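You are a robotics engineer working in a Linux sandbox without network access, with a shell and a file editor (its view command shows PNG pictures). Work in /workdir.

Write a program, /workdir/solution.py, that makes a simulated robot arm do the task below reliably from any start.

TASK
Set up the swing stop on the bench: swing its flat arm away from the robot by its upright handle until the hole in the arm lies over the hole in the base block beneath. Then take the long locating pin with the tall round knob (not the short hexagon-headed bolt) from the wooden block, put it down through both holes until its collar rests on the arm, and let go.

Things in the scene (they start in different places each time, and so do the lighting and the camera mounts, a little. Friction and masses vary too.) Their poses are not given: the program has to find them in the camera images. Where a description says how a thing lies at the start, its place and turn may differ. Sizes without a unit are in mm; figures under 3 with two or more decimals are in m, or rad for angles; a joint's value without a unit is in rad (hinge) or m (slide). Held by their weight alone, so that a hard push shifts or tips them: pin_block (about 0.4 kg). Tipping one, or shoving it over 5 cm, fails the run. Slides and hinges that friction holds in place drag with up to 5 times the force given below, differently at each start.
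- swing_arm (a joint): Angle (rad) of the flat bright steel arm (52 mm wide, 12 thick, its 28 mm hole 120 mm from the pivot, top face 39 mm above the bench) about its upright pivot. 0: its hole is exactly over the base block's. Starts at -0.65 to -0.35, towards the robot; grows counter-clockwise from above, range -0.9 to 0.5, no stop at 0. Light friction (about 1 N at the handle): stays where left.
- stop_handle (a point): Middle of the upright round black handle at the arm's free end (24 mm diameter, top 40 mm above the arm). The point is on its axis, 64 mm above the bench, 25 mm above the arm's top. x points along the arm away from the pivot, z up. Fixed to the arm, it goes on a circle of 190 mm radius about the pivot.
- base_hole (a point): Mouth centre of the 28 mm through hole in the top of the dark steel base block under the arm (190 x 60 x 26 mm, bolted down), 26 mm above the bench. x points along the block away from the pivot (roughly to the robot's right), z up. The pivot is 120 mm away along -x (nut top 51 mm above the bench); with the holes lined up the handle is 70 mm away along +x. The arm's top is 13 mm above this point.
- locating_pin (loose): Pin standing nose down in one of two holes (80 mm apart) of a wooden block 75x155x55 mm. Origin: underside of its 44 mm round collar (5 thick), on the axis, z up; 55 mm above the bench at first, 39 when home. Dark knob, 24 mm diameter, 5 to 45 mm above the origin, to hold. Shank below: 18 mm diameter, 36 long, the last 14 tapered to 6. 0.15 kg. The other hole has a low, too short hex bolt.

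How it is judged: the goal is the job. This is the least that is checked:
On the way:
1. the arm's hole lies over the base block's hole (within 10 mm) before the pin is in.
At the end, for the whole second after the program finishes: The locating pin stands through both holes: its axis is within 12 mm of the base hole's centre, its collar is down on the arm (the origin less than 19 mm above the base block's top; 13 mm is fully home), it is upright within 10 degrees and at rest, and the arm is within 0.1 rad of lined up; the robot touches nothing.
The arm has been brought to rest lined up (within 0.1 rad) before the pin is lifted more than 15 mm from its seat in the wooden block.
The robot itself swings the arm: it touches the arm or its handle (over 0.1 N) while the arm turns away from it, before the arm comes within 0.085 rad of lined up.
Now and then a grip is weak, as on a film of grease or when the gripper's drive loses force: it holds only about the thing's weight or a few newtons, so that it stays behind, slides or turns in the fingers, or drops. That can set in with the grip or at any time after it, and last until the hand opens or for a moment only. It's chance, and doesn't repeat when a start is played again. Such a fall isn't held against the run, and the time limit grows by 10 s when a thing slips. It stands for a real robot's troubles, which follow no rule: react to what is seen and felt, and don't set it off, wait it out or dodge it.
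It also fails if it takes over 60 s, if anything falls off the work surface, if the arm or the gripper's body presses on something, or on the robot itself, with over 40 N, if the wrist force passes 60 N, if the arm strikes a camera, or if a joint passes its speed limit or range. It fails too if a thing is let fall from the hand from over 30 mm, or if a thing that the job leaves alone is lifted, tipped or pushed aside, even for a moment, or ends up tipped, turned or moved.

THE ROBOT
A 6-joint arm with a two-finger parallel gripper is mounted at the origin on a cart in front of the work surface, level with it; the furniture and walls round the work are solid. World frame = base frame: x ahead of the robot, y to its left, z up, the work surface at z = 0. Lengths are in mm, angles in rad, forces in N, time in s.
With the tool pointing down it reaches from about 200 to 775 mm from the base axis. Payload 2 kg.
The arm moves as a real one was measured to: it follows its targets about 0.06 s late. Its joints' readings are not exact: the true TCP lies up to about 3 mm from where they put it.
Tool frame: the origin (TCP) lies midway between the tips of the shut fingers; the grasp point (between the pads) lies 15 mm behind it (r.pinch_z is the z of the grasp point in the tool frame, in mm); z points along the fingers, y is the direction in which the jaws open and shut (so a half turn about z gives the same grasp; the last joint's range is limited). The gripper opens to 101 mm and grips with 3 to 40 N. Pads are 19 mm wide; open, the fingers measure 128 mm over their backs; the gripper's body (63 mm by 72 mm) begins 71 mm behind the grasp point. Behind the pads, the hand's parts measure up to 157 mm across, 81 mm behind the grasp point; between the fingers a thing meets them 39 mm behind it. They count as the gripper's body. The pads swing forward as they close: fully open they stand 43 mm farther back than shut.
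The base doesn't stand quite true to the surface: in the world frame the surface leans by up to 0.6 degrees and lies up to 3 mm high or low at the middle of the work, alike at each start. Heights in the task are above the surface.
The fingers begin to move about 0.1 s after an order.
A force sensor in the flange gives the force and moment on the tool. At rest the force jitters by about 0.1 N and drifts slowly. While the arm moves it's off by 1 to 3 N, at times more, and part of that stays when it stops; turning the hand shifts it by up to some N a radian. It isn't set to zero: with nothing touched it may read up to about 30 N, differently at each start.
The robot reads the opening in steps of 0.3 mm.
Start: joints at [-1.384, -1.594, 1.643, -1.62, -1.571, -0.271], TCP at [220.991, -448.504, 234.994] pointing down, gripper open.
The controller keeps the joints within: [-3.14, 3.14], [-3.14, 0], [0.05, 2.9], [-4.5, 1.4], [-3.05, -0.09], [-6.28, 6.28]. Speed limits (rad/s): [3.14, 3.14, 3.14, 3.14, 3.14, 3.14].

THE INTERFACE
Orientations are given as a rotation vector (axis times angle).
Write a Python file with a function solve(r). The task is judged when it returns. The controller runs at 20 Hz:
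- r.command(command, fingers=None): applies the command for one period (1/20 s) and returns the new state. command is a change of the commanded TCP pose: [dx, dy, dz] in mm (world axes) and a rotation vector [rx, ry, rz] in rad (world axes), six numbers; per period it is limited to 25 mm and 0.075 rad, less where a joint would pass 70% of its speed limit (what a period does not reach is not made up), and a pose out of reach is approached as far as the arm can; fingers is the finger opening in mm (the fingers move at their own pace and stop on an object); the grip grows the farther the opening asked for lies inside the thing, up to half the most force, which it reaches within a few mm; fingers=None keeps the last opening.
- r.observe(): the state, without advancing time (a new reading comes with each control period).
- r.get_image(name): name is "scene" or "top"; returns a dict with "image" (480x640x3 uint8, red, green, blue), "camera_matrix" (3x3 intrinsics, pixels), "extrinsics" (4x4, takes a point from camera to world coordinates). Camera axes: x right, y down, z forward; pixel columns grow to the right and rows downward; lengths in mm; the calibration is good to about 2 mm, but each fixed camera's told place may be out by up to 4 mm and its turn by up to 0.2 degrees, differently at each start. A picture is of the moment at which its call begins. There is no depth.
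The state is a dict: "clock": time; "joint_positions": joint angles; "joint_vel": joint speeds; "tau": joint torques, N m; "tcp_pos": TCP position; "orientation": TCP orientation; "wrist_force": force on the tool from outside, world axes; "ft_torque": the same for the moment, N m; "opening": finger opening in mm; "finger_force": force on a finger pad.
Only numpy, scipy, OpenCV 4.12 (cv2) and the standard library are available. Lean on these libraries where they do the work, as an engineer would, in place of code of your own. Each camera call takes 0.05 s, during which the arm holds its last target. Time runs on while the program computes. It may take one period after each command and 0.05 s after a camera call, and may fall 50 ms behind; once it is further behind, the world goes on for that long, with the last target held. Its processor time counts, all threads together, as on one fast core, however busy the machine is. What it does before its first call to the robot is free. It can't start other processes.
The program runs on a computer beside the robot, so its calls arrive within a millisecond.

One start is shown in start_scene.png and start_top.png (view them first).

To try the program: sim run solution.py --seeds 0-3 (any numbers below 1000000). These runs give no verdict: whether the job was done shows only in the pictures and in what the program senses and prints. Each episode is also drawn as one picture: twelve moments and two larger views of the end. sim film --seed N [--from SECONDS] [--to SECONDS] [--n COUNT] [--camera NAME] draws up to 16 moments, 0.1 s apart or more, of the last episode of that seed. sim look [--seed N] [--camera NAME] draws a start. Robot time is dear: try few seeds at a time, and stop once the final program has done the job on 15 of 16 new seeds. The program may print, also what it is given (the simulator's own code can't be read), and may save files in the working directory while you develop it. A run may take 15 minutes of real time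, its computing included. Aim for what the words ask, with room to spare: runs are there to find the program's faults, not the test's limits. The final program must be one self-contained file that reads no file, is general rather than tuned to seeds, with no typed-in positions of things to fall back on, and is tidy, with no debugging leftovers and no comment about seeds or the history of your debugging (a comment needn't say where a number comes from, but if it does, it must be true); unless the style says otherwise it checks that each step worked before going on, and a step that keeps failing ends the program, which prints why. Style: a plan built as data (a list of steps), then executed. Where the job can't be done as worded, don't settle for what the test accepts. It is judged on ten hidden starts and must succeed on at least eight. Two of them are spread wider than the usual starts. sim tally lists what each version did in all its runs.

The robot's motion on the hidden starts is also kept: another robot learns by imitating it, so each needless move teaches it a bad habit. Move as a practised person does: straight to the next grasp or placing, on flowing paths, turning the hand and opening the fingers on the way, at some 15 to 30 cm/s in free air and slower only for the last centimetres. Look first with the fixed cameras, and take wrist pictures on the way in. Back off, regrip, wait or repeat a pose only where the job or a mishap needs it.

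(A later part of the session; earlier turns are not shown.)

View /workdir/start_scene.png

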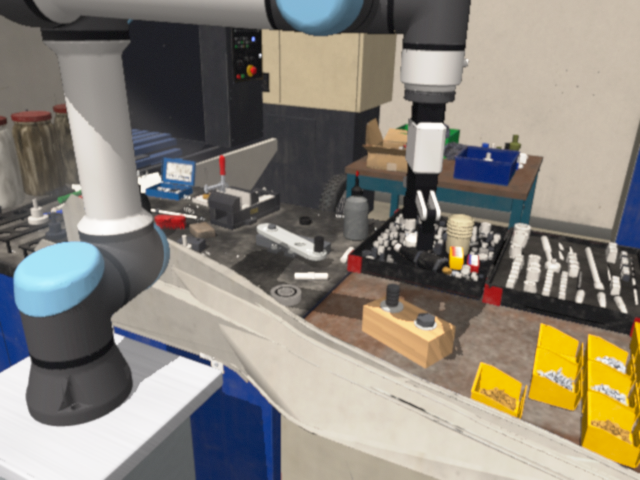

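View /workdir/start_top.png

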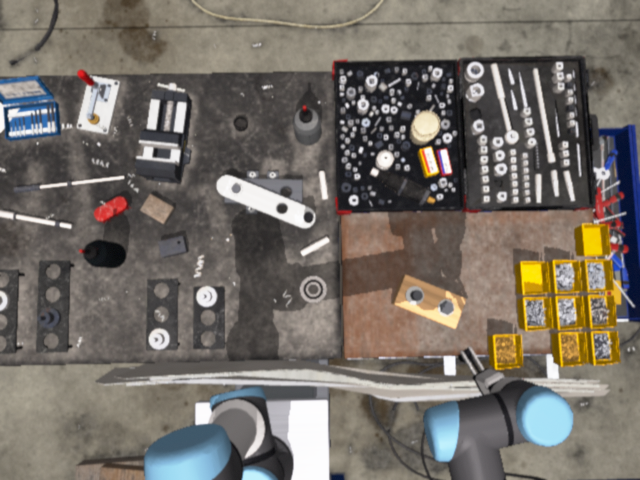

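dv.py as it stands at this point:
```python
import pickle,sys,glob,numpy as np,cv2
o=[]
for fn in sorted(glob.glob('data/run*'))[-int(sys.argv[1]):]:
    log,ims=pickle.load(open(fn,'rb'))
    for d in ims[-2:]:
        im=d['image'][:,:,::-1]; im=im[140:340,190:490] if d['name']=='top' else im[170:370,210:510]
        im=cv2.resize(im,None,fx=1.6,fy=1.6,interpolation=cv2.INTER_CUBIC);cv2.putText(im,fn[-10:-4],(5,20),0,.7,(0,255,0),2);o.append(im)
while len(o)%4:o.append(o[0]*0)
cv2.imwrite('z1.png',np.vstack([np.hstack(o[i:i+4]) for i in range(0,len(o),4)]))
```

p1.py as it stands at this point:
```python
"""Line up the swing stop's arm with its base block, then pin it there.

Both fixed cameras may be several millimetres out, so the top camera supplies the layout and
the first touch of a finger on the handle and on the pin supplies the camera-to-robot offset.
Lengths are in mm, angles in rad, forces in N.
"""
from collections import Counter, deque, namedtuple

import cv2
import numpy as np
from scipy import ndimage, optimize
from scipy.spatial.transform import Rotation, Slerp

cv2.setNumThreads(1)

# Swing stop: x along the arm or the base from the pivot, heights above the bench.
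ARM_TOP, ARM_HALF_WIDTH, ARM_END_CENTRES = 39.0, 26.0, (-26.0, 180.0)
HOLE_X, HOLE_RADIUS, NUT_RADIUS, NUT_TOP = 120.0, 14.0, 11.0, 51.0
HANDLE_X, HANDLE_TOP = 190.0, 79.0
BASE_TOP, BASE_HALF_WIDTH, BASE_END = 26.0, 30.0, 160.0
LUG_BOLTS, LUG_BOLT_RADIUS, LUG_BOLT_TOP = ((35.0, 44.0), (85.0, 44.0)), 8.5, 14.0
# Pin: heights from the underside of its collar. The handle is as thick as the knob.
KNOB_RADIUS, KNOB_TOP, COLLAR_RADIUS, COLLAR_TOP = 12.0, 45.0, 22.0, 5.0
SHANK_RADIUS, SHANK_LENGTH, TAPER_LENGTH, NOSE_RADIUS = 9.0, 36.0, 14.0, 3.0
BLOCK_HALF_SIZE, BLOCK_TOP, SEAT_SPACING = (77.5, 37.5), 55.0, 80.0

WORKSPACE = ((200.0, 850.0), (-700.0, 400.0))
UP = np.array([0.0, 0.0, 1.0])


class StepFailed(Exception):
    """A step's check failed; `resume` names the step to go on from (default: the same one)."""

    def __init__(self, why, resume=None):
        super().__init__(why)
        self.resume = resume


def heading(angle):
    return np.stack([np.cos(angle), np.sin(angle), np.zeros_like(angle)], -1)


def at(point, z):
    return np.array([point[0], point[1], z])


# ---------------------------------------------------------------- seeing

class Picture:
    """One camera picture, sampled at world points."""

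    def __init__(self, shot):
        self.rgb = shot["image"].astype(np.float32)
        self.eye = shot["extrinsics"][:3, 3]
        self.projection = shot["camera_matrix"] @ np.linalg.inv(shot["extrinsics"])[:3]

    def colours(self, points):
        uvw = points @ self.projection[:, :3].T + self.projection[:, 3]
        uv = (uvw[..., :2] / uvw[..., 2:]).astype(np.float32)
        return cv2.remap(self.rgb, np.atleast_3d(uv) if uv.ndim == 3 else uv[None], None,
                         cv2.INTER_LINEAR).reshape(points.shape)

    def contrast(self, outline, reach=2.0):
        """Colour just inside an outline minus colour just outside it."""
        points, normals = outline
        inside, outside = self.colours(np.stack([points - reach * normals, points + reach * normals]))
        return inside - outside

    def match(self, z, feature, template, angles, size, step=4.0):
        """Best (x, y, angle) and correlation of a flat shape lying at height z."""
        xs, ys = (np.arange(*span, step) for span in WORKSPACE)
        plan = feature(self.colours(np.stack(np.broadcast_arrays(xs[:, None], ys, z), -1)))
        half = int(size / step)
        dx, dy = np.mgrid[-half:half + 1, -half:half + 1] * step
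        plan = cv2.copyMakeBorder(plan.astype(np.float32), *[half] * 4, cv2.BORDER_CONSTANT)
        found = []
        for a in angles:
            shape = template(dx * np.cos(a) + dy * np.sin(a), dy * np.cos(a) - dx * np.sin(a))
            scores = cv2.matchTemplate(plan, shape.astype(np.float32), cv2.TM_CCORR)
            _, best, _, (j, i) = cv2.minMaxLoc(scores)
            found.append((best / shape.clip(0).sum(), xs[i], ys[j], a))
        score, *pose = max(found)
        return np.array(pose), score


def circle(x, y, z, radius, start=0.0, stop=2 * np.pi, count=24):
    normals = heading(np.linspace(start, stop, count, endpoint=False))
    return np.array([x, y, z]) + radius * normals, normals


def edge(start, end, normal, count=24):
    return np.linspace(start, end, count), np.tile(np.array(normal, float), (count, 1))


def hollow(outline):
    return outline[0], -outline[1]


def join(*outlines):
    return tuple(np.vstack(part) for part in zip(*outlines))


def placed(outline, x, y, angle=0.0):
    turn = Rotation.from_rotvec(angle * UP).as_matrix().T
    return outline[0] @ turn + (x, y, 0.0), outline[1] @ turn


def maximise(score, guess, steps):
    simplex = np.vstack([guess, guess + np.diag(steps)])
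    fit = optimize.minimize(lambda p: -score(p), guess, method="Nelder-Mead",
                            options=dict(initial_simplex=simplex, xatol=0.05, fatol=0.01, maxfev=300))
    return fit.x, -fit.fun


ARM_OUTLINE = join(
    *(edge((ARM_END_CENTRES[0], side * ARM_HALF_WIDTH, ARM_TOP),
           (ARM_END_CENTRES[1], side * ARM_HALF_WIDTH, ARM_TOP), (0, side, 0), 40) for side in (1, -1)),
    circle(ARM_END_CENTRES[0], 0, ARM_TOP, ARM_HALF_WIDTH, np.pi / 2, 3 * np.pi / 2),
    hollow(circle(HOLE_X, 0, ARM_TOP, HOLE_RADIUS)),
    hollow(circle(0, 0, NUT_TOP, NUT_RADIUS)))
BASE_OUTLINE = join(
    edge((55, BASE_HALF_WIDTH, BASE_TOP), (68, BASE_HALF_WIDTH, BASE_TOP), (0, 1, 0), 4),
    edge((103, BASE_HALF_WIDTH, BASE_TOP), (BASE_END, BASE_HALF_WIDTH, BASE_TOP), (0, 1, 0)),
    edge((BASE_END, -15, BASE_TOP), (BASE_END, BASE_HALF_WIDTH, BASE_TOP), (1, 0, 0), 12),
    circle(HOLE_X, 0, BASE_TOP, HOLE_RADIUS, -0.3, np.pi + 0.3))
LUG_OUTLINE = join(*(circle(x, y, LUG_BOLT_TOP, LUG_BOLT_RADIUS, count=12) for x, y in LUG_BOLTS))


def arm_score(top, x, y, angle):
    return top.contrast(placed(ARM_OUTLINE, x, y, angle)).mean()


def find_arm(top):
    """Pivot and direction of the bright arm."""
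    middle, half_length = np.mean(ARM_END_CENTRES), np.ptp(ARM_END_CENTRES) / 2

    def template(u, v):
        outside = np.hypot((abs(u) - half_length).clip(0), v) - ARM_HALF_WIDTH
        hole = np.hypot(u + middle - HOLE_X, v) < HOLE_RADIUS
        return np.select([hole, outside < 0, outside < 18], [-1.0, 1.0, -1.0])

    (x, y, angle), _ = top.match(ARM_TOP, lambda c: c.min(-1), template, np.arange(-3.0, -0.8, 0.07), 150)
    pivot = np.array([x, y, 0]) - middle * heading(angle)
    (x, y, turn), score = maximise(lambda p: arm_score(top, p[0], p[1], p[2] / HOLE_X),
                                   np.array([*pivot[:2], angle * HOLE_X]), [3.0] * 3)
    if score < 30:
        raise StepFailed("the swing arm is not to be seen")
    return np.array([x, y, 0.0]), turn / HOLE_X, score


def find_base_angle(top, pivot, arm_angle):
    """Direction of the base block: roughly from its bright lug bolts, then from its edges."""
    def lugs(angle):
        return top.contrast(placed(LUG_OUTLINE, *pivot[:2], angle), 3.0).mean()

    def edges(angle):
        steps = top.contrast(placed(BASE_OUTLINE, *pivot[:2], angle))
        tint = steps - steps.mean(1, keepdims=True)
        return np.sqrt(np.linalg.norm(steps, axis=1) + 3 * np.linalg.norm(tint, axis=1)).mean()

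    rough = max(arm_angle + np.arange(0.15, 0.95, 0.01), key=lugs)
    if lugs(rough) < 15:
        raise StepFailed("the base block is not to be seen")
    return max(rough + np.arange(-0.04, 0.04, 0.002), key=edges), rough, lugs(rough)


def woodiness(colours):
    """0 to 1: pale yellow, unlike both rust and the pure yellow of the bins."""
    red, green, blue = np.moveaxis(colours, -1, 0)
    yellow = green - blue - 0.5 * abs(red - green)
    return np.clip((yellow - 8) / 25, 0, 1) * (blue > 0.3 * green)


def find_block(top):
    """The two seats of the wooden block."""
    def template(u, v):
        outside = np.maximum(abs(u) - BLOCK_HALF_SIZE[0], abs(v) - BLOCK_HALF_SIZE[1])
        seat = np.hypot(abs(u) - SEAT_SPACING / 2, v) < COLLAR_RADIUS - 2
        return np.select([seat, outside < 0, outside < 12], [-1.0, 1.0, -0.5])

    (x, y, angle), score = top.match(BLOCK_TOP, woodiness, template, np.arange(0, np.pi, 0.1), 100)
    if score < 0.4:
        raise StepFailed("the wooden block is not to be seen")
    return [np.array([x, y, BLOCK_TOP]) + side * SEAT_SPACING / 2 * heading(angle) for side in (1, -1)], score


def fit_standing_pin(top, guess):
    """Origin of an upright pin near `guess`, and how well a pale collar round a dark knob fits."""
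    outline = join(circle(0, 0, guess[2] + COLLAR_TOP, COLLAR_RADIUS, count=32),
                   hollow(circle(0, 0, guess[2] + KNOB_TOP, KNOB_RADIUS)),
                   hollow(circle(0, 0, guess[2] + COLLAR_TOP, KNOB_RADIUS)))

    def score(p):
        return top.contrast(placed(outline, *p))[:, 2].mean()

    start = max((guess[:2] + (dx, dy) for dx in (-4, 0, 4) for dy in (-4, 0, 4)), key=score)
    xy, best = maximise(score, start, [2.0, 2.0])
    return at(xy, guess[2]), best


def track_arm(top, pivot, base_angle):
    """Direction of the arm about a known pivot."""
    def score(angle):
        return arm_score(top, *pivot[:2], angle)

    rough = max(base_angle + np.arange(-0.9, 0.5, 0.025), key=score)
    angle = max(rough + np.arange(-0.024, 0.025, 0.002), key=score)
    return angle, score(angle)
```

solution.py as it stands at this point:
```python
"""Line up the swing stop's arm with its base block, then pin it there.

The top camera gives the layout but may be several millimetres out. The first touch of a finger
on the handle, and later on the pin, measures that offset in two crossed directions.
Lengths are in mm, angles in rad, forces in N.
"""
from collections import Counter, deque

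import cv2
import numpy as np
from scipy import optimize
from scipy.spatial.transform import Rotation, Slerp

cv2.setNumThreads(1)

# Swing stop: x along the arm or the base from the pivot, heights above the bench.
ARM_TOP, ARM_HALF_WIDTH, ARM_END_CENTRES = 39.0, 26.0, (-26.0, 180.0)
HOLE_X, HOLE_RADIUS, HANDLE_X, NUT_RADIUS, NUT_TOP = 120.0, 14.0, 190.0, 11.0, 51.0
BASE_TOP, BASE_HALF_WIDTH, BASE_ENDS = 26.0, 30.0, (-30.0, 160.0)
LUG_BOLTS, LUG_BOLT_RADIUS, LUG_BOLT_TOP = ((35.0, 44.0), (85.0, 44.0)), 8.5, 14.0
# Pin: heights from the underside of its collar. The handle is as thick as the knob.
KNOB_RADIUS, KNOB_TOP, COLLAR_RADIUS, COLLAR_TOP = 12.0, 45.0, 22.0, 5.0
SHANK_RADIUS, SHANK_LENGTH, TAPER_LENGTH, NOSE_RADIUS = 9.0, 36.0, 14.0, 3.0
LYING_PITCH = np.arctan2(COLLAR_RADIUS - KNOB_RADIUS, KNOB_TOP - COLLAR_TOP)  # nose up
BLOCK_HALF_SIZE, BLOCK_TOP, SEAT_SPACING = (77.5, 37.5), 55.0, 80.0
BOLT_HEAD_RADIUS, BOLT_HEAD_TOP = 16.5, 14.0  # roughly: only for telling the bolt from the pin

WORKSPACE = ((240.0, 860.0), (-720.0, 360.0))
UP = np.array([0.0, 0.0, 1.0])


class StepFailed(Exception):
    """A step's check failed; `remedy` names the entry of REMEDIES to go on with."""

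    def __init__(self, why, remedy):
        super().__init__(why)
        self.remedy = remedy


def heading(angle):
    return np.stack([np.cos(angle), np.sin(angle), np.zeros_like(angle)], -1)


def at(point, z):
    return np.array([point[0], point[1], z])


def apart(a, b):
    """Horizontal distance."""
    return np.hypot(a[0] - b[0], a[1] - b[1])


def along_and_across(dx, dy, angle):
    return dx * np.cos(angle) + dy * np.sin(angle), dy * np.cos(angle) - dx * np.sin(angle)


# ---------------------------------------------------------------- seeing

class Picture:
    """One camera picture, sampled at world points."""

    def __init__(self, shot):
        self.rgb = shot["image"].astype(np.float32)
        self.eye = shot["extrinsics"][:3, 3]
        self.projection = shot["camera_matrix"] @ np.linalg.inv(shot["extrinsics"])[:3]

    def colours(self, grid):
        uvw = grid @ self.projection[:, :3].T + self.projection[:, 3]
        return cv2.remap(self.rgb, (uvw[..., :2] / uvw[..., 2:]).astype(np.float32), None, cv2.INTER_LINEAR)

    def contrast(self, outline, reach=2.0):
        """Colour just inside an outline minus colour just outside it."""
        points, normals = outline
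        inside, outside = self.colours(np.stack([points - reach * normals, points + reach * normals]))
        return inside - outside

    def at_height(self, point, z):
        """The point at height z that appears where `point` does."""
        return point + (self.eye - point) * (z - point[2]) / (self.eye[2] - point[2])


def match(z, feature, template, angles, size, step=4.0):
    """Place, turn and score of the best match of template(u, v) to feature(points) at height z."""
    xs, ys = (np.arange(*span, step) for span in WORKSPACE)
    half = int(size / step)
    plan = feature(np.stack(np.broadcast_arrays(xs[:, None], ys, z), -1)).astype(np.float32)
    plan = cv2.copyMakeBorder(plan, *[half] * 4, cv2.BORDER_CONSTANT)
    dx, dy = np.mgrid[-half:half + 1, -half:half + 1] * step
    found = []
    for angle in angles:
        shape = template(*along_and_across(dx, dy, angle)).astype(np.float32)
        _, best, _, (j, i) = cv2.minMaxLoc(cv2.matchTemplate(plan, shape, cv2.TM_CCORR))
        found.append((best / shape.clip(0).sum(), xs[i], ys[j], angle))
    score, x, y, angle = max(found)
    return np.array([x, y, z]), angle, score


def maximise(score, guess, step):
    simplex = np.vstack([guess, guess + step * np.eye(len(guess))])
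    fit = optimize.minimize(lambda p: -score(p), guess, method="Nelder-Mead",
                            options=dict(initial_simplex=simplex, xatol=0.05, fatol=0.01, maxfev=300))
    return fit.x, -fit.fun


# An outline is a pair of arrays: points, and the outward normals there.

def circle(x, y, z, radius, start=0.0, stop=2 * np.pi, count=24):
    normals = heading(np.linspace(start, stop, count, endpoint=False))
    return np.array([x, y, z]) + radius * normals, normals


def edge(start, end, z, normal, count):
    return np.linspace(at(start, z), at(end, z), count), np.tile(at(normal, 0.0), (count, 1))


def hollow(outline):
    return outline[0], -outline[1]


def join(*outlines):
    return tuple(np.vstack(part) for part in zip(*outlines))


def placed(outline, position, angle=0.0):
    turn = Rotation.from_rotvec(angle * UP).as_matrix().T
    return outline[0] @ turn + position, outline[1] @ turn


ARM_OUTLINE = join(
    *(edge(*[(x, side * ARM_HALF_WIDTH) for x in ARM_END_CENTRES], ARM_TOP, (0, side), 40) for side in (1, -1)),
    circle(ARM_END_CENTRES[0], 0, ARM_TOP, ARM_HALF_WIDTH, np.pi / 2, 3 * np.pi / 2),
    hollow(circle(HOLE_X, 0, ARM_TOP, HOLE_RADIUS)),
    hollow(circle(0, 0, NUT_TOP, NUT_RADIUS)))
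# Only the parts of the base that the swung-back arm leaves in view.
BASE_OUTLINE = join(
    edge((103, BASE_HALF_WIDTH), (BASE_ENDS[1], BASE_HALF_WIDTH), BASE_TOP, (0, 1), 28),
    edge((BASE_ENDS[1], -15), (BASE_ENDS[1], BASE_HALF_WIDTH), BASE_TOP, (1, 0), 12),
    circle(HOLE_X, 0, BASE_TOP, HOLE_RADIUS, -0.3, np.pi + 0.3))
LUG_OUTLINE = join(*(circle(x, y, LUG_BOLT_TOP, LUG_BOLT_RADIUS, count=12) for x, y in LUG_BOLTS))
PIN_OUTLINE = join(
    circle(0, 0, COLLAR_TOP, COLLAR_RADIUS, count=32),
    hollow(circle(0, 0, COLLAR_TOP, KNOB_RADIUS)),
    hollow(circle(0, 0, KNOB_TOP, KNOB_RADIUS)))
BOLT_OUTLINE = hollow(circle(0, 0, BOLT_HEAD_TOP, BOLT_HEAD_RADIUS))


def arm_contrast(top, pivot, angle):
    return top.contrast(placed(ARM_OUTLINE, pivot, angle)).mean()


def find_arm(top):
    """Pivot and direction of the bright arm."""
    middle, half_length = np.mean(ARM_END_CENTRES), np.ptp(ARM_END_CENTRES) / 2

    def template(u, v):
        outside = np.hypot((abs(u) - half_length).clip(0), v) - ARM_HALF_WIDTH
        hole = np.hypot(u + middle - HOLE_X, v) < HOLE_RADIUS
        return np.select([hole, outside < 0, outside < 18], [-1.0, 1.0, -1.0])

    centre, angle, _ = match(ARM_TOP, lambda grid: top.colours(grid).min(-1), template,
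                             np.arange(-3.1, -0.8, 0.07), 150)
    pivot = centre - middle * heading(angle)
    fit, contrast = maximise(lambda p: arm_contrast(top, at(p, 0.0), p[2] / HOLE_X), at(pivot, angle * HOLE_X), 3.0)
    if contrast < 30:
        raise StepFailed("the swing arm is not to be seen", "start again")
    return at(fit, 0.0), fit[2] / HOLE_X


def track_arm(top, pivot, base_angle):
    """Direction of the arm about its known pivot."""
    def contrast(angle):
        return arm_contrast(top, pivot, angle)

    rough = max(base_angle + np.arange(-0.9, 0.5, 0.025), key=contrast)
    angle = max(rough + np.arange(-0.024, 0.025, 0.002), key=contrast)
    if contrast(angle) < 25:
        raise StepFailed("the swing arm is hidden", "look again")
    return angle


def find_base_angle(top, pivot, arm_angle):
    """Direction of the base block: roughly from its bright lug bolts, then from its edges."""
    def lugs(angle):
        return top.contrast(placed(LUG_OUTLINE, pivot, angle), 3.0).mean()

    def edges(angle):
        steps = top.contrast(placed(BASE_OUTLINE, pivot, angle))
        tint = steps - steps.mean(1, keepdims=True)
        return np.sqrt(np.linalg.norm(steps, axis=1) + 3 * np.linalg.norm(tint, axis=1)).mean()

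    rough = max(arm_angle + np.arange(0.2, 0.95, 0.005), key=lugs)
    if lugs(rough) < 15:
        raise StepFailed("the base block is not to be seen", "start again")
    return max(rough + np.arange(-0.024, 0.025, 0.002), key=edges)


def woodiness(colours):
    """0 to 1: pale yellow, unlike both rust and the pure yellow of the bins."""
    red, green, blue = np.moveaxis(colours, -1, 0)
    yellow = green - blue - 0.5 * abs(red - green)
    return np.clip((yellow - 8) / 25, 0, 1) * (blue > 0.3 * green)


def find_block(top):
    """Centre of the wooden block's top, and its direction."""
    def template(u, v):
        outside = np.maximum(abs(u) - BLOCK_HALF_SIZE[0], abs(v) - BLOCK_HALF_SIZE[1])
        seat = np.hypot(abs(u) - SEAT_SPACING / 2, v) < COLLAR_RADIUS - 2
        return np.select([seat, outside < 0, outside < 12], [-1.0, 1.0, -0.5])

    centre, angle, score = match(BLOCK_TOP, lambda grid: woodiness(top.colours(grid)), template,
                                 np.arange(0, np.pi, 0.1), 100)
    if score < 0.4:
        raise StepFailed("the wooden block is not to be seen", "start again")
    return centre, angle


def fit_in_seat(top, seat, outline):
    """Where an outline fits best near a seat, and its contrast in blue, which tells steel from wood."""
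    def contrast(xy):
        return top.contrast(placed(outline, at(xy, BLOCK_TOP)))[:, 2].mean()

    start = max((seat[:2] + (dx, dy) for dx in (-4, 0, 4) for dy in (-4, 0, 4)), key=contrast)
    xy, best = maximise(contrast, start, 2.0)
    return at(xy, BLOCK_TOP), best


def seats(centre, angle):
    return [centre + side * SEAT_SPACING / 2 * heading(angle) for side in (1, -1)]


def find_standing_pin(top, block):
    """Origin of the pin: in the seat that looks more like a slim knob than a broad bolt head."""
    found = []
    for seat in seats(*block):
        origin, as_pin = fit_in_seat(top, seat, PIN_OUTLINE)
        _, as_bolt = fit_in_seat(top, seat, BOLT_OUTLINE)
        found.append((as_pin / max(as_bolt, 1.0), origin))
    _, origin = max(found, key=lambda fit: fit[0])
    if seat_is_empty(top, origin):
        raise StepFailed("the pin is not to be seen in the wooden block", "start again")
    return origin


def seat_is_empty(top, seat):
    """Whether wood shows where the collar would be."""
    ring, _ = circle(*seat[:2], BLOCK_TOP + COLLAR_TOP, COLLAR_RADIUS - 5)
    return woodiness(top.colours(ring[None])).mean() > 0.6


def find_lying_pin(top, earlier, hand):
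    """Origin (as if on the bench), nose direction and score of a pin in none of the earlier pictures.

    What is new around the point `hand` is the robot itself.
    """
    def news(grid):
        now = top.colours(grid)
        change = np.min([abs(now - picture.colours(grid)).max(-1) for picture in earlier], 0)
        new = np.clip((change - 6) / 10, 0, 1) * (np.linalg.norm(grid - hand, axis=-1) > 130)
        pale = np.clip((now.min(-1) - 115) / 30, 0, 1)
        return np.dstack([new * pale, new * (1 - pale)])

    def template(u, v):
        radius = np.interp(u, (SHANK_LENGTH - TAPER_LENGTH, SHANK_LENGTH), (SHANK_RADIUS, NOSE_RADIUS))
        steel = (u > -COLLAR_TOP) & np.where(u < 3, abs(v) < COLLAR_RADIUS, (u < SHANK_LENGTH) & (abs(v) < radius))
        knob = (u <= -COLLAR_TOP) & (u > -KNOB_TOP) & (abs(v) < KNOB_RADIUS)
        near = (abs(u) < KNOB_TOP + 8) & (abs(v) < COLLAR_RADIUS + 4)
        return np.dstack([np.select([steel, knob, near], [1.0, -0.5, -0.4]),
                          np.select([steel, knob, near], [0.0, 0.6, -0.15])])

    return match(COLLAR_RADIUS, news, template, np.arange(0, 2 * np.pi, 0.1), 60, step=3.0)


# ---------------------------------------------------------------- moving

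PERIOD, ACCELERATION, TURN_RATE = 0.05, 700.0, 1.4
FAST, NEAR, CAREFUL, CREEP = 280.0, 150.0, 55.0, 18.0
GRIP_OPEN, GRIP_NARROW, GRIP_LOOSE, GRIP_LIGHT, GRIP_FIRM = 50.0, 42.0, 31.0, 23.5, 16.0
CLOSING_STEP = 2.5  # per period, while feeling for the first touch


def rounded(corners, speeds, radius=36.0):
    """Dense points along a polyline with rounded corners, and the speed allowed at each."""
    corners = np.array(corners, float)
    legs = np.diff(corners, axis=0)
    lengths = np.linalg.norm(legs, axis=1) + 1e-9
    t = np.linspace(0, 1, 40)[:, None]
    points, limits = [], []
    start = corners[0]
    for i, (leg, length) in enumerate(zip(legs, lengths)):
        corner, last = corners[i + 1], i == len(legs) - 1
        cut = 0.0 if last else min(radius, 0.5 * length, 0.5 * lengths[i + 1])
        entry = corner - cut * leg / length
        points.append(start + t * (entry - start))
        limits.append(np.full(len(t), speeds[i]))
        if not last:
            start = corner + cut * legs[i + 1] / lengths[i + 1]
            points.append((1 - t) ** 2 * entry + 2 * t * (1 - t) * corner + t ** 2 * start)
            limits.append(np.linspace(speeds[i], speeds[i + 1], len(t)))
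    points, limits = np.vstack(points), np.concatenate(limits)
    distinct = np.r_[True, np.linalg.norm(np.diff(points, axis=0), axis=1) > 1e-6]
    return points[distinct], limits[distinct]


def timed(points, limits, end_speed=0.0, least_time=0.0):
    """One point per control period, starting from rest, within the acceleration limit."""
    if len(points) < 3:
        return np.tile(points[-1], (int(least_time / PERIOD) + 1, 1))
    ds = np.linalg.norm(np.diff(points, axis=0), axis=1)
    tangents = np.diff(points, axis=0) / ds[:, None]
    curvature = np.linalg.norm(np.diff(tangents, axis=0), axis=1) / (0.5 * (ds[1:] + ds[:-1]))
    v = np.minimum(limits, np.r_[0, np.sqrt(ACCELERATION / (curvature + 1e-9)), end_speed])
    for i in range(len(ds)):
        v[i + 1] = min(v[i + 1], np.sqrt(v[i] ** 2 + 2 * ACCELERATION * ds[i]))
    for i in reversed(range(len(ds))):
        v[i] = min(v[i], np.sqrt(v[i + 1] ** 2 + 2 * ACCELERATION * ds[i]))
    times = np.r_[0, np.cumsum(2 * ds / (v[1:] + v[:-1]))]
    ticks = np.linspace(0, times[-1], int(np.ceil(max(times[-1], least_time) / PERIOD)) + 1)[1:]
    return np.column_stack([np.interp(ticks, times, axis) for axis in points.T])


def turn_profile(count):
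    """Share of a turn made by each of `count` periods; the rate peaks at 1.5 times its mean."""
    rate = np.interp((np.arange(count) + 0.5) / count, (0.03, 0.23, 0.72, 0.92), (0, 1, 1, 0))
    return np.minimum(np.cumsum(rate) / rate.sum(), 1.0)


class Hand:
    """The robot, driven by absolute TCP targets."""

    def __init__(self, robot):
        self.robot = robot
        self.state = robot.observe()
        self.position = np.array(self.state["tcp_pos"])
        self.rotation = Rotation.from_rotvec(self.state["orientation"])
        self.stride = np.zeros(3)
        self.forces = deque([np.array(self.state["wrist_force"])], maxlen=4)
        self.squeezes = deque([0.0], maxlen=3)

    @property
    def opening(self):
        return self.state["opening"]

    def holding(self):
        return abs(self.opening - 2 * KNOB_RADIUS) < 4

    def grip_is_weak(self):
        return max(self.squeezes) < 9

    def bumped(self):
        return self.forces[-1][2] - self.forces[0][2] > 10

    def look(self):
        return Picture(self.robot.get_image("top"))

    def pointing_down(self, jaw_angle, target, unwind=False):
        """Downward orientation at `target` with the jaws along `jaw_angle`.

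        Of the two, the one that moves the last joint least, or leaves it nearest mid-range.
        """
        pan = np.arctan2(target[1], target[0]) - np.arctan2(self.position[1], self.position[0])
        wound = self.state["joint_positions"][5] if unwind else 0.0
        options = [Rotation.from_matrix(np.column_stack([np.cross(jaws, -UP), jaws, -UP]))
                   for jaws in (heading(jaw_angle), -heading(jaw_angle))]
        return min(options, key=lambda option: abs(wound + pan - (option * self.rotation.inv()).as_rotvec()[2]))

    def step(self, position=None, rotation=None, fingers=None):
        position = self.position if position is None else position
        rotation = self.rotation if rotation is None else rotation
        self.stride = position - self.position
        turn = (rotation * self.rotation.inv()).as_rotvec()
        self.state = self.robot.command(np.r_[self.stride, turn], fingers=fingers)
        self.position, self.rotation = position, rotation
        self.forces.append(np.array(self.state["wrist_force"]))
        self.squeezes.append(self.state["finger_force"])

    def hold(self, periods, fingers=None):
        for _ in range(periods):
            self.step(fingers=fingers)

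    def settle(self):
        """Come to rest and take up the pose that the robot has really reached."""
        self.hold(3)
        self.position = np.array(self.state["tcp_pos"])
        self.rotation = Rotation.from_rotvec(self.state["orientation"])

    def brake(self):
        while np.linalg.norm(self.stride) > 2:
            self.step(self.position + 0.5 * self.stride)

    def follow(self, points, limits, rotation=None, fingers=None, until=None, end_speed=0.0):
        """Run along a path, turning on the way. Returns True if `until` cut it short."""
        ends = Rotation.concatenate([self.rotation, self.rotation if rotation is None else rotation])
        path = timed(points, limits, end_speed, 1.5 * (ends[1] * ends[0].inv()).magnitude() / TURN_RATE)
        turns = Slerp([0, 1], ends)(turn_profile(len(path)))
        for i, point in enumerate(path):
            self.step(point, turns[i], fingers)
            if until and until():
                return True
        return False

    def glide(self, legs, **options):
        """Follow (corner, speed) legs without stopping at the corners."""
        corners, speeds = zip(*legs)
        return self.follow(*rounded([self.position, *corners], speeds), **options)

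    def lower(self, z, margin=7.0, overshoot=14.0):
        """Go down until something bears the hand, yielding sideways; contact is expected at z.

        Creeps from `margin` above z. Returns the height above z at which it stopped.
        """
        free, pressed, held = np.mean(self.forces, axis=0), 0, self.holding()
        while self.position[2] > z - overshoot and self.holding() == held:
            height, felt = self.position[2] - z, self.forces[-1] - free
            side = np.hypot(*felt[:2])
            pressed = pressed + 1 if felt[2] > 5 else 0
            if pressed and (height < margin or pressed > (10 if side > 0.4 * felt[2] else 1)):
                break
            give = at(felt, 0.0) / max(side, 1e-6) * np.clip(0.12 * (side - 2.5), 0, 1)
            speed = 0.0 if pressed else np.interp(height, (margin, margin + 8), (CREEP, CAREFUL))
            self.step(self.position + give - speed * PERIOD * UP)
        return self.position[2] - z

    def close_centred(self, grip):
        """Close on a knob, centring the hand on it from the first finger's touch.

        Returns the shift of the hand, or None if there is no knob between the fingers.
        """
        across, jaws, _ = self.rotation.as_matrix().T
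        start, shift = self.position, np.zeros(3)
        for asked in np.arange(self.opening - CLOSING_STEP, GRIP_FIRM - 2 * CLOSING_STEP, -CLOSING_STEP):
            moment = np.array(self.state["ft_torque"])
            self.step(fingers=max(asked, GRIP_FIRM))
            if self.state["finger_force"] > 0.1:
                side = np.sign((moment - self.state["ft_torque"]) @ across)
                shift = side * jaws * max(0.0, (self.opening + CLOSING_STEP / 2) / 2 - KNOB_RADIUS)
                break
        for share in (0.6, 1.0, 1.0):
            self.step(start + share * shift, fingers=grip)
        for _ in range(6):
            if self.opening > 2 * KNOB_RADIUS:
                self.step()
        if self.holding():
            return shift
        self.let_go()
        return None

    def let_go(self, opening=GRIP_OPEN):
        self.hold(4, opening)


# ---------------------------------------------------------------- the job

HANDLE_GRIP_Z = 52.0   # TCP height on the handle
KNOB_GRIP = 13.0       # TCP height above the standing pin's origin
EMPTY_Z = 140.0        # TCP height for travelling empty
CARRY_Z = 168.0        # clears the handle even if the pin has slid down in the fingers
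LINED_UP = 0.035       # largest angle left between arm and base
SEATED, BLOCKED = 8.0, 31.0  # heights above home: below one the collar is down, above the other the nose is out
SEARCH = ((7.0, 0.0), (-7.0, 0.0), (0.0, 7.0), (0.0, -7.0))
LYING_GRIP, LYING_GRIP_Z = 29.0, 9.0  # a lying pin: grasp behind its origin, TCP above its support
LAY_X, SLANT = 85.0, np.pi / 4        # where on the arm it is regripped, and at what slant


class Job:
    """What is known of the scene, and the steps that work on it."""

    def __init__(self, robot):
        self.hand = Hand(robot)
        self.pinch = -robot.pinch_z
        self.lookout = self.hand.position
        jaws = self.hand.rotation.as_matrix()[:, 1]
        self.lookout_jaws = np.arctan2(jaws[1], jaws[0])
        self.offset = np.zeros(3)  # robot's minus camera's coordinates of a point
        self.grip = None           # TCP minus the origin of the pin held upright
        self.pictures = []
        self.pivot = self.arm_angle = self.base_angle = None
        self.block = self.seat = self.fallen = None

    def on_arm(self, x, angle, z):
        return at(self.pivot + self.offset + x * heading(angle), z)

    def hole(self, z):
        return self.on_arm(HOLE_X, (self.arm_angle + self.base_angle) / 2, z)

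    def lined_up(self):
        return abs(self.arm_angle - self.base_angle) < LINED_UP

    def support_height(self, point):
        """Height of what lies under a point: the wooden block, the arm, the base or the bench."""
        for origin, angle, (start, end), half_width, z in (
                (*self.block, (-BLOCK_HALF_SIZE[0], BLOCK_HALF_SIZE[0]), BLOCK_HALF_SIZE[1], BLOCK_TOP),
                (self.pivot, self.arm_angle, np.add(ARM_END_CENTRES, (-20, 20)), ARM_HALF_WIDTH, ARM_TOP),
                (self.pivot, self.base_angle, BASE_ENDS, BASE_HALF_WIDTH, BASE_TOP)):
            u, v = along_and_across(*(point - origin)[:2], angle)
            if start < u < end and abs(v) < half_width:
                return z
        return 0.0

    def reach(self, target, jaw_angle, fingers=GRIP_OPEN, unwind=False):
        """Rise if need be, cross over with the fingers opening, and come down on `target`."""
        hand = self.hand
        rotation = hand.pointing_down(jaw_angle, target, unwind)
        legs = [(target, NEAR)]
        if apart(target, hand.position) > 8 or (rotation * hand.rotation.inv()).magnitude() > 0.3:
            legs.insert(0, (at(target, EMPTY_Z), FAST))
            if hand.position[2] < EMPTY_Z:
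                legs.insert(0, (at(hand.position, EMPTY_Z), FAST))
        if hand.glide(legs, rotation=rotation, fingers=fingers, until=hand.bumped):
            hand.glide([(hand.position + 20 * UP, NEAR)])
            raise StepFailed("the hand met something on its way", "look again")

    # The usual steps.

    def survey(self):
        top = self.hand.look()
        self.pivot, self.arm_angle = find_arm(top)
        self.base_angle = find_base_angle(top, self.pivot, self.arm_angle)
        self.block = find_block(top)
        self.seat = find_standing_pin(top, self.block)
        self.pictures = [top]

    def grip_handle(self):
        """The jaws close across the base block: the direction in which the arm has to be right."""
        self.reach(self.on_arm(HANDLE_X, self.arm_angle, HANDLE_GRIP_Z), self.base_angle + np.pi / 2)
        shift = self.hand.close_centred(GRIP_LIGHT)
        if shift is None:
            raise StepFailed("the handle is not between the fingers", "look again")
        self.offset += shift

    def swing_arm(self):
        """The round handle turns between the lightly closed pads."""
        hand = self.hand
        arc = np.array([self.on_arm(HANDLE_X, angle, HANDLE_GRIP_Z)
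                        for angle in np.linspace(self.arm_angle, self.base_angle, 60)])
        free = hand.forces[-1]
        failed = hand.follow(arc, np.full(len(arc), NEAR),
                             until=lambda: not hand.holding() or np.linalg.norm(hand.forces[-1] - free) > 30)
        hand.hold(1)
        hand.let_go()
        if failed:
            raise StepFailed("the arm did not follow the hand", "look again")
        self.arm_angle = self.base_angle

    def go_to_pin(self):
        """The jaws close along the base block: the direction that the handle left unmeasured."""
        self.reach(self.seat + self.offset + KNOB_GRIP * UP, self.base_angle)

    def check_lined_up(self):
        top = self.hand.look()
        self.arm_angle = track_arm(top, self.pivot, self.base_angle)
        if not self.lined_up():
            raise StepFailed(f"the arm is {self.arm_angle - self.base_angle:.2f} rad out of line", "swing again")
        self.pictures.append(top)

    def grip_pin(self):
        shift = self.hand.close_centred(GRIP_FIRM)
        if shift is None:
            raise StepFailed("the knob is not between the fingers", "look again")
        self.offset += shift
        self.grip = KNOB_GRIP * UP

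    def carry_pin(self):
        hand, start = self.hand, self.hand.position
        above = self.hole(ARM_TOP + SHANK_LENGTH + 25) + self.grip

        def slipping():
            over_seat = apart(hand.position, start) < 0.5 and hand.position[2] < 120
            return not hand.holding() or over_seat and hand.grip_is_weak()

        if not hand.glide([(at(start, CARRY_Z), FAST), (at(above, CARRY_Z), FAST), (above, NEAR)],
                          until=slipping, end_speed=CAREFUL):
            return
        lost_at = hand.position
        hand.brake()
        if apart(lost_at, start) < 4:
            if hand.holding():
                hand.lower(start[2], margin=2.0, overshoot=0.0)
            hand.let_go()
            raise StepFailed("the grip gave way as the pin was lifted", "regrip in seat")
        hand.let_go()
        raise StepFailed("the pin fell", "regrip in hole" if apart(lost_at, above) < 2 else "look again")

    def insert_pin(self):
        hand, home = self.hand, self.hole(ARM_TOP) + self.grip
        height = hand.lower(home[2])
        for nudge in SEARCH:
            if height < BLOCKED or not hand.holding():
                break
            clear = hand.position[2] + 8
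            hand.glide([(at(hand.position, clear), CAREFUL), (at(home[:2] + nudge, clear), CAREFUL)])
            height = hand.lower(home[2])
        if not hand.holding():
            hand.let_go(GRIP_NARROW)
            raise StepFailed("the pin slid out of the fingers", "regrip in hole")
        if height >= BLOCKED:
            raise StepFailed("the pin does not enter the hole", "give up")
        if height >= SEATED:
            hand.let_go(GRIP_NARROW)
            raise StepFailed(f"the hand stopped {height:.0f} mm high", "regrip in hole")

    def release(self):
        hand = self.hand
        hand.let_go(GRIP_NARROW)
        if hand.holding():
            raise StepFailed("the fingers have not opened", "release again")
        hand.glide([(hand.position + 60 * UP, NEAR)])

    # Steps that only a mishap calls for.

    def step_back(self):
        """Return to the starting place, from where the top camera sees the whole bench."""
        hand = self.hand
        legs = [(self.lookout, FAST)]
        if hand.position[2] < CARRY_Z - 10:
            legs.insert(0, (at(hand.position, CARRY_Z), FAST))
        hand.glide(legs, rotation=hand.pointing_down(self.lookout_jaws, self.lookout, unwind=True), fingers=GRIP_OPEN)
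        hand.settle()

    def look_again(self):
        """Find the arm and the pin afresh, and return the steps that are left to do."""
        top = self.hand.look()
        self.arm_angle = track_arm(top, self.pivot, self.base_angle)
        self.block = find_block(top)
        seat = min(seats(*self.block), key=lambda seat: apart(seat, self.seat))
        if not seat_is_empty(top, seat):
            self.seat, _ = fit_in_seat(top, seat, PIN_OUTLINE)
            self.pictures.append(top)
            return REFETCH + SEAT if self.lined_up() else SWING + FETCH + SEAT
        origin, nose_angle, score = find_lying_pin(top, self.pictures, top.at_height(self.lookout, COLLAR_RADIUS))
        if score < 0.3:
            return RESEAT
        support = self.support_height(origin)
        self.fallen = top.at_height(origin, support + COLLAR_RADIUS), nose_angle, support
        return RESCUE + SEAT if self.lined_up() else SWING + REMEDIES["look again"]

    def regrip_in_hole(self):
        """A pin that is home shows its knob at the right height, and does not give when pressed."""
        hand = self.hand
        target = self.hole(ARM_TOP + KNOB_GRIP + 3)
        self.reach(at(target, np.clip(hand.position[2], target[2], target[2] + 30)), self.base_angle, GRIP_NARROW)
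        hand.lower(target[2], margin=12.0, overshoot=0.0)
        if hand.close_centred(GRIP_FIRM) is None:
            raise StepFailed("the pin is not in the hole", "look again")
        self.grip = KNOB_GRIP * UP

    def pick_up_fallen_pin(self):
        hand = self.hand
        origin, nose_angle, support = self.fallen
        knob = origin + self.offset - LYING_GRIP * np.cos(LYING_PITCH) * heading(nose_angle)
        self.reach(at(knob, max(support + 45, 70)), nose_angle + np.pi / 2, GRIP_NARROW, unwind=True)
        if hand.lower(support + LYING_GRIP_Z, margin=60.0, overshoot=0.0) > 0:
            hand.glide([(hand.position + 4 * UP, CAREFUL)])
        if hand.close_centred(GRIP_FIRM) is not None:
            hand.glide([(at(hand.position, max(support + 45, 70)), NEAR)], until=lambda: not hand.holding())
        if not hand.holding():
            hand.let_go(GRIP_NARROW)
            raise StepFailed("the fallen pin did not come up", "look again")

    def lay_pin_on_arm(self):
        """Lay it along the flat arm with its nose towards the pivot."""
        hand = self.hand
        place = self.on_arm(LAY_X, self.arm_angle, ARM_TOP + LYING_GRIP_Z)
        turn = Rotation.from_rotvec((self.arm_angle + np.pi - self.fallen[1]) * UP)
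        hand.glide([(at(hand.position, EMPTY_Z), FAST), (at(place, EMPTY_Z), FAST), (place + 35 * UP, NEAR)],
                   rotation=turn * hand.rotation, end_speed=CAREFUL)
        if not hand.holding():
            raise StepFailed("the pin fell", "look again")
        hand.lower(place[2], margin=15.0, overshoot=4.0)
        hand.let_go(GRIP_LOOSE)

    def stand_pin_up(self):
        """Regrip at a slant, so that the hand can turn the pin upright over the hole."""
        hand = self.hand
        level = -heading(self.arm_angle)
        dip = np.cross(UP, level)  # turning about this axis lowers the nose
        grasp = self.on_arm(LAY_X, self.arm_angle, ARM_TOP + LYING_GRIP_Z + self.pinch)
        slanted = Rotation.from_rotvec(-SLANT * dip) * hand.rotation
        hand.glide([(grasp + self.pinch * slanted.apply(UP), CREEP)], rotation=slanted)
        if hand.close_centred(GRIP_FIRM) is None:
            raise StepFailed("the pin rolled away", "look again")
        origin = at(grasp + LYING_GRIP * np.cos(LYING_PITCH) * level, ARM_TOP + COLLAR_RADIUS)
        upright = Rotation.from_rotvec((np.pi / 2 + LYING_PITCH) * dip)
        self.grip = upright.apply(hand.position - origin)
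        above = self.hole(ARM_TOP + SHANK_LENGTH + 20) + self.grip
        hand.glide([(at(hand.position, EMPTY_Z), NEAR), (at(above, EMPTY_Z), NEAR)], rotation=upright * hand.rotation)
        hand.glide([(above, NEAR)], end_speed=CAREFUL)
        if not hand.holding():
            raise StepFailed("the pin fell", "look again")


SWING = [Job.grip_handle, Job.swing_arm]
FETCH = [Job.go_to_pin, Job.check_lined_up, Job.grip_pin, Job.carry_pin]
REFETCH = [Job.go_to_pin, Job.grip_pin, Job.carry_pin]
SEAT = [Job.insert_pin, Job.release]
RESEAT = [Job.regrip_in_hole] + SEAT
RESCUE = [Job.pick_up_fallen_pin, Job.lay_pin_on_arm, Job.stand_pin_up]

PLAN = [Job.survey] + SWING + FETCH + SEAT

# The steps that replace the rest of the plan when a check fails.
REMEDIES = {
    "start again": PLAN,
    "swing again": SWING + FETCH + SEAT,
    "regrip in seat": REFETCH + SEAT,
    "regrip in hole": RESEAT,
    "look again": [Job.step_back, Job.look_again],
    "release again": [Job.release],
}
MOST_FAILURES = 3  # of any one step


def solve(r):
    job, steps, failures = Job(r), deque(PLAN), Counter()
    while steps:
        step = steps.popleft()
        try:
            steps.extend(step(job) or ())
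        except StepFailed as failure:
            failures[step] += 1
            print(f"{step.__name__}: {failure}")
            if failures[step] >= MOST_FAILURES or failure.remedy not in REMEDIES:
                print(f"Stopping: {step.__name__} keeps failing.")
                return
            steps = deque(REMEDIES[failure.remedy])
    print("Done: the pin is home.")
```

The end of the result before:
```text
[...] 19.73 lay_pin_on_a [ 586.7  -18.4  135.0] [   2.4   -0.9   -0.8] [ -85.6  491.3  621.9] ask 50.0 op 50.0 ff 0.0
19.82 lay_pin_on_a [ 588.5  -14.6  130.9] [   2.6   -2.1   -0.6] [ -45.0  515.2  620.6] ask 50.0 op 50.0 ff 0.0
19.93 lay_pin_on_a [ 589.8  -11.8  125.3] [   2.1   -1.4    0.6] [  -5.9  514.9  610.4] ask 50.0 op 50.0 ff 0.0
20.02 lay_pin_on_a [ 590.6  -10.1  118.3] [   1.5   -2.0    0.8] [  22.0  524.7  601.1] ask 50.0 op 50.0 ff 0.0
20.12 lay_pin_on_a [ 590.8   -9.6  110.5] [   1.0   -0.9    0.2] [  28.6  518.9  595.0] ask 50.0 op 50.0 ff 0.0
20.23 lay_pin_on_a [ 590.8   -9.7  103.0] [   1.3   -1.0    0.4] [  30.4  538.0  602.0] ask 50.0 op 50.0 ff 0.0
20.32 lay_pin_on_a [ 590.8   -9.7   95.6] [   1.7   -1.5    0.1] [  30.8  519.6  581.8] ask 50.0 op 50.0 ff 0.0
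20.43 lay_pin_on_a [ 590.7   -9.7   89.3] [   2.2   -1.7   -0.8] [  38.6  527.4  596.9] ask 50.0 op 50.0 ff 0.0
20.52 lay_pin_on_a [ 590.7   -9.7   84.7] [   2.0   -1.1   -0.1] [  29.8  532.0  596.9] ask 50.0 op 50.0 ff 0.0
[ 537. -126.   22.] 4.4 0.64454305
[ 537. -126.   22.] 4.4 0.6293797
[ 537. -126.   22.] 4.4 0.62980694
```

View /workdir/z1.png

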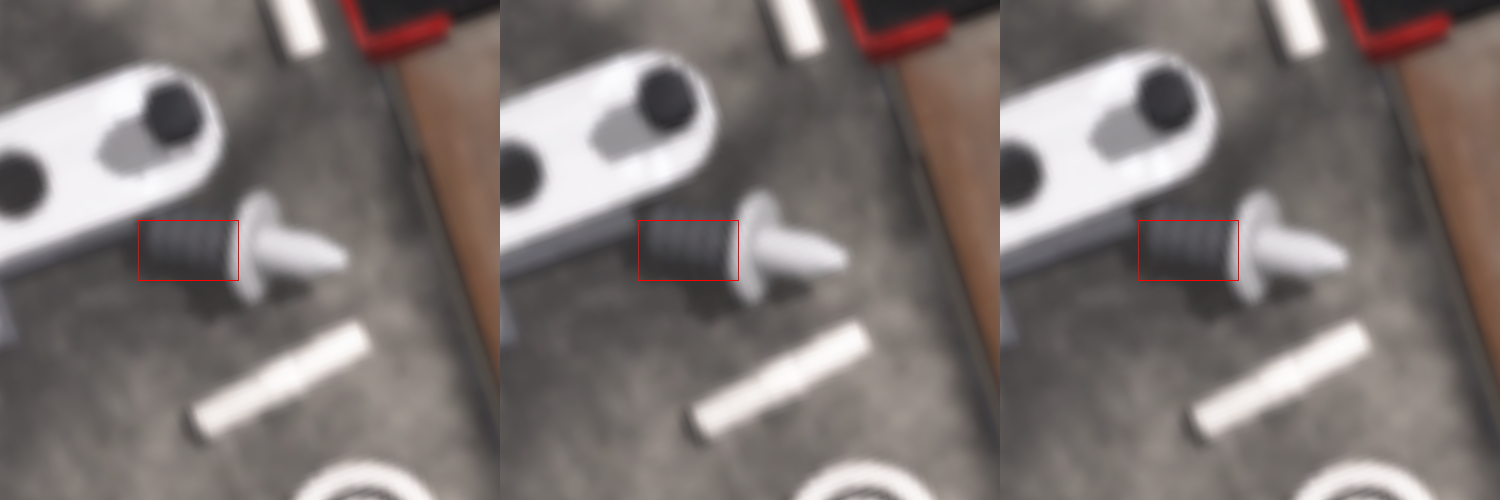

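```bash
cd /workdir; python3 - <<'E'
s=open('solution.py').read()
def rep(a,b,n=1):
    global s
    assert s.count(a)==n,(a,s.count(a))
    s=s.replace(a,b)
rep('''GRIP_OPEN, GRIP_NARROW, GRIP_LOOSE, GRIP_LIGHT, GRIP_FIRM = 50.0, 42.0, 31.0, 23.5, 16.0
''','''OPEN_PAST_COLLAR, OPEN, OPEN_NARROW, OPEN_LOOSE = 58.0, 50.0, 42.0, 31.0
LIGHT, FIRM = 0.5, 8.0  # how far inside a thing the asked opening lies
''')
rep('''        self.stride = np.zeros(3)
''','''        self.stride = np.zeros(3)
        self.width = 2 * KNOB_RADIUS  # of the thing last gripped
''')
rep("return abs(self.opening - 2 * KNOB_RADIUS) < 4","return abs(self.opening - self.width) < 4 and max(self.squeezes) > 0")
a=s.index('    def close_centred');b=s.index('    def let_go')
s=s[:a]+'''    def close_centred(self, squeeze=FIRM, radius=KNOB_RADIUS):
        """Close on something round, centring the hand on it from the first finger's touch.

        Returns the shift of the hand, or None (with the fingers open again) if it is not there.
        """
        across, jaws, _ = self.rotation.as_matrix().T
        start, opening, shift = self.position, self.opening, np.zeros(3)
        self.width = 2 * radius
        for asked in np.arange(opening - CLOSING_STEP, self.width - FIRM - 2 * CLOSING_STEP, -CLOSING_STEP):
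            moment = np.array(self.state["ft_torque"])
            self.step(fingers=max(asked, self.width - FIRM))
            if self.state["finger_force"] > 0.1:
                side = np.sign((moment - self.state["ft_torque"]) @ across)
                shift = side * jaws * max(0.0, (self.opening + CLOSING_STEP / 2) / 2 - radius)
                break
        for share in (0.6, 1.0, 1.0):
            self.step(start + share * shift, fingers=self.width - squeeze)
        for _ in range(6):
            if self.opening > self.width:
                self.step()
        if self.holding():
            return shift
        self.let_go(opening)
        return None

'''+s[b:]
s=s.replace('GRIP_OPEN','OPEN').replace('GRIP_NARROW','OPEN_NARROW').replace('close_centred(GRIP_FIRM)','close_centred()').replace('GRIP_LIGHT','LIGHT')
rep('''LYING_GRIP, LYING_GRIP_Z = 29.0, 9.0  # a lying pin: grasp behind its origin, TCP above its support
LAY_X, SLANT = 85.0, np.pi / 4        # where on the arm it is regripped, and at what slant
''','''
# Grasps on a lying pin: place from its origin towards its nose, TCP height above its support, radius.
Grasp = namedtuple("Grasp", "ahead z radius")
BY_KNOB, BY_SHANK = Grasp(-28.0, 9.0, KNOB_RADIUS), Grasp(14.0, 19.0, SHANK_RADIUS)
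LAY_X, SLANT = 57.0, np.pi / 4  # where on the arm it is laid to be regripped, and at what slant
''')
rep("import Counter, deque","import Counter, deque, namedtuple")
rep("self.seat = self.fallen = None","self.seat = self.fallen = self.grasp = None\n        self.grasps_tried = Counter()")
a=s.index('    def pick_up_fallen_pin');b=s.index('        slanted = ')
s=s[:a]+'''    def pick_up_fallen_pin(self):
        """By the knob, or by the shank if that leaves the fingers more room or the knob has failed."""
        hand = self.hand
        origin, nose_angle, support = self.fallen
        nose, side = heading(nose_angle), heading(nose_angle + np.pi / 2)

        def trouble(grasp):
            fingers = [origin + (grasp.ahead + u) * nose + v * side for u in (-11, 11) for v in (-38, -22, 22, 38)]
            return sum(self.support_height(point) > support for point in fingers) + 2 * self.grasps_tried[grasp]

        self.grasp = grasp = min((BY_KNOB, BY_SHANK), key=trouble)
        self.grasps_tried[grasp] += 1
        above = at(origin + self.offset + grasp.ahead * nose, max(support + 45, 70))
        self.reach(above, nose_angle + np.pi / 2, OPEN_NARROW, unwind=True)
        if hand.lower(support + grasp.z, margin=60.0, overshoot=0.0) > 0:
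            hand.glide([(hand.position + 4 * UP, CAREFUL)])
        if hand.close_centred(radius=grasp.radius) is not None:
            hand.glide([(at(hand.position, above[2]), NEAR)], until=lambda: not hand.holding())
        if not hand.holding():
            hand.let_go(OPEN_NARROW)
            raise StepFailed("the fallen pin did not come up", "look again")

    def lay_pin_on_arm(self):
        """Lay it along the flat arm with its nose towards the pivot."""
        hand = self.hand
        place = self.on_arm(LAY_X - self.grasp.ahead, self.arm_angle, ARM_TOP + self.grasp.z)
        turn = Rotation.from_rotvec((self.arm_angle + np.pi - self.fallen[1]) * UP)
        if hand.glide([(at(hand.position, EMPTY_Z), FAST), (at(place, EMPTY_Z), FAST), (place + 35 * UP, NEAR)],
                      rotation=turn * hand.rotation, until=lambda: not hand.holding(), end_speed=CAREFUL):
            hand.brake()
            raise StepFailed("the pin fell", "look again")
        hand.lower(place[2], margin=15.0, overshoot=4.0)
        hand.hold(8, OPEN_LOOSE if self.grasp is BY_KNOB else OPEN_PAST_COLLAR)

    def stand_pin_up(self):
        """Regrip the knob at a slant, so that the hand can turn the pin upright over the hole."""
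        hand = self.hand
        dip = np.cross(heading(self.arm_angle), UP)  # turning about this axis lowers the nose
        origin = self.on_arm(LAY_X, self.arm_angle, ARM_TOP + COLLAR_RADIUS)
        knob = self.on_arm(LAY_X - BY_KNOB.ahead, self.arm_angle, ARM_TOP + BY_KNOB.z + self.pinch)
'''+s[b:]
rep("hand.glide([(grasp + self.pinch * slanted.apply(UP), CREEP)]","hand.glide([(knob + self.pinch * slanted.apply(UP), CAREFUL)]")
rep('''        origin = at(grasp + LYING_GRIP * np.cos(LYING_PITCH) * level, ARM_TOP + COLLAR_RADIUS)
''','')
open('solution.py','w').write(s)
E
(cat solution.py wrap.py inj_drop.py; echo "_frac=0.3214227724039007; _LIMIT=40") > dev.py; sim run dev.py --seeds 30 | tail -8;  cat solution.py wrap.py inj_drop.py > dev.py;  echo "_LIMIT=48" >> dev.py; sim run dev.py --seeds 33-35 | grep -v '^      '; python3 dv.py 4
```

View /workdir/z1.png

```text
  peaks (forces smoothed over 0.04 s; joint_speed as a share of its limit): {'wrist_N': 7.87, 'joint_speed': 0.57}
  printed:
    INJECT drop 0.3214227724039007
    carry_pin: the pin fell
    Done: the pin is home.
    data/run_1799224365829.pkl
seed 30 drawn, picture: /workdir/pics/film_34_30.png
1 run
seed 33: ran (34.7 s, 1.4 s of it while the program computed)
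  peaks (forces smoothed over 0.04 s; joint_speed as a share of its limit): {'wrist_N': 34.58, 'joint_speed': 0.58}
  printed:
    INJECT drop 0.3954734760967473
    carry_pin: the pin fell
    pick_up_fallen_pin: the hand met something on its way
    pick_up_fallen_pin: the fallen pin did not come up
    pick_up_fallen_pin: the fallen pin did not come up
    Stopping: pick_up_fallen_pin keeps failing.
    data/run_1799224409399.pkl
seed 34: ran (40.28 s, 0.98 s of it while the program computed)
  peaks (forces smoothed over 0.04 s; joint_speed as a share of its limit): {'wrist_N': 22.95, 'joint_speed': 0.59}
  printed:
    INJECT drop 0.5789544220302718
    carry_pin: the pin fell
    pick_up_fallen_pin: the fallen pin did not come up
    Done: the pin is home.
    data/run_1799224422846.pkl
seed 35: ran (44.71 s, 0.96 s of it while the program computed)
  peaks (forces smoothed over 0.04 s; joint_speed as a share of its limit): {'wrist_N': 24.5, 'joint_speed': 0.63}
  printed:
    carry_pin: the grip gave way as the pin was lifted
    INJECT drop 0.5596537094105223
    carry_pin: the pin fell
    insert_pin: the hand stopped 12 mm high
    Done: the pin is home.
    data/run_1799224424499.pkl
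seed 33 drawn, picture: /workdir/pics/film_37_33.png
seed 34 drawn, picture: /workdir/pics/film_37_34.png
seed 35 drawn, picture: /workdir/pics/film_37_35.png
3 run
```

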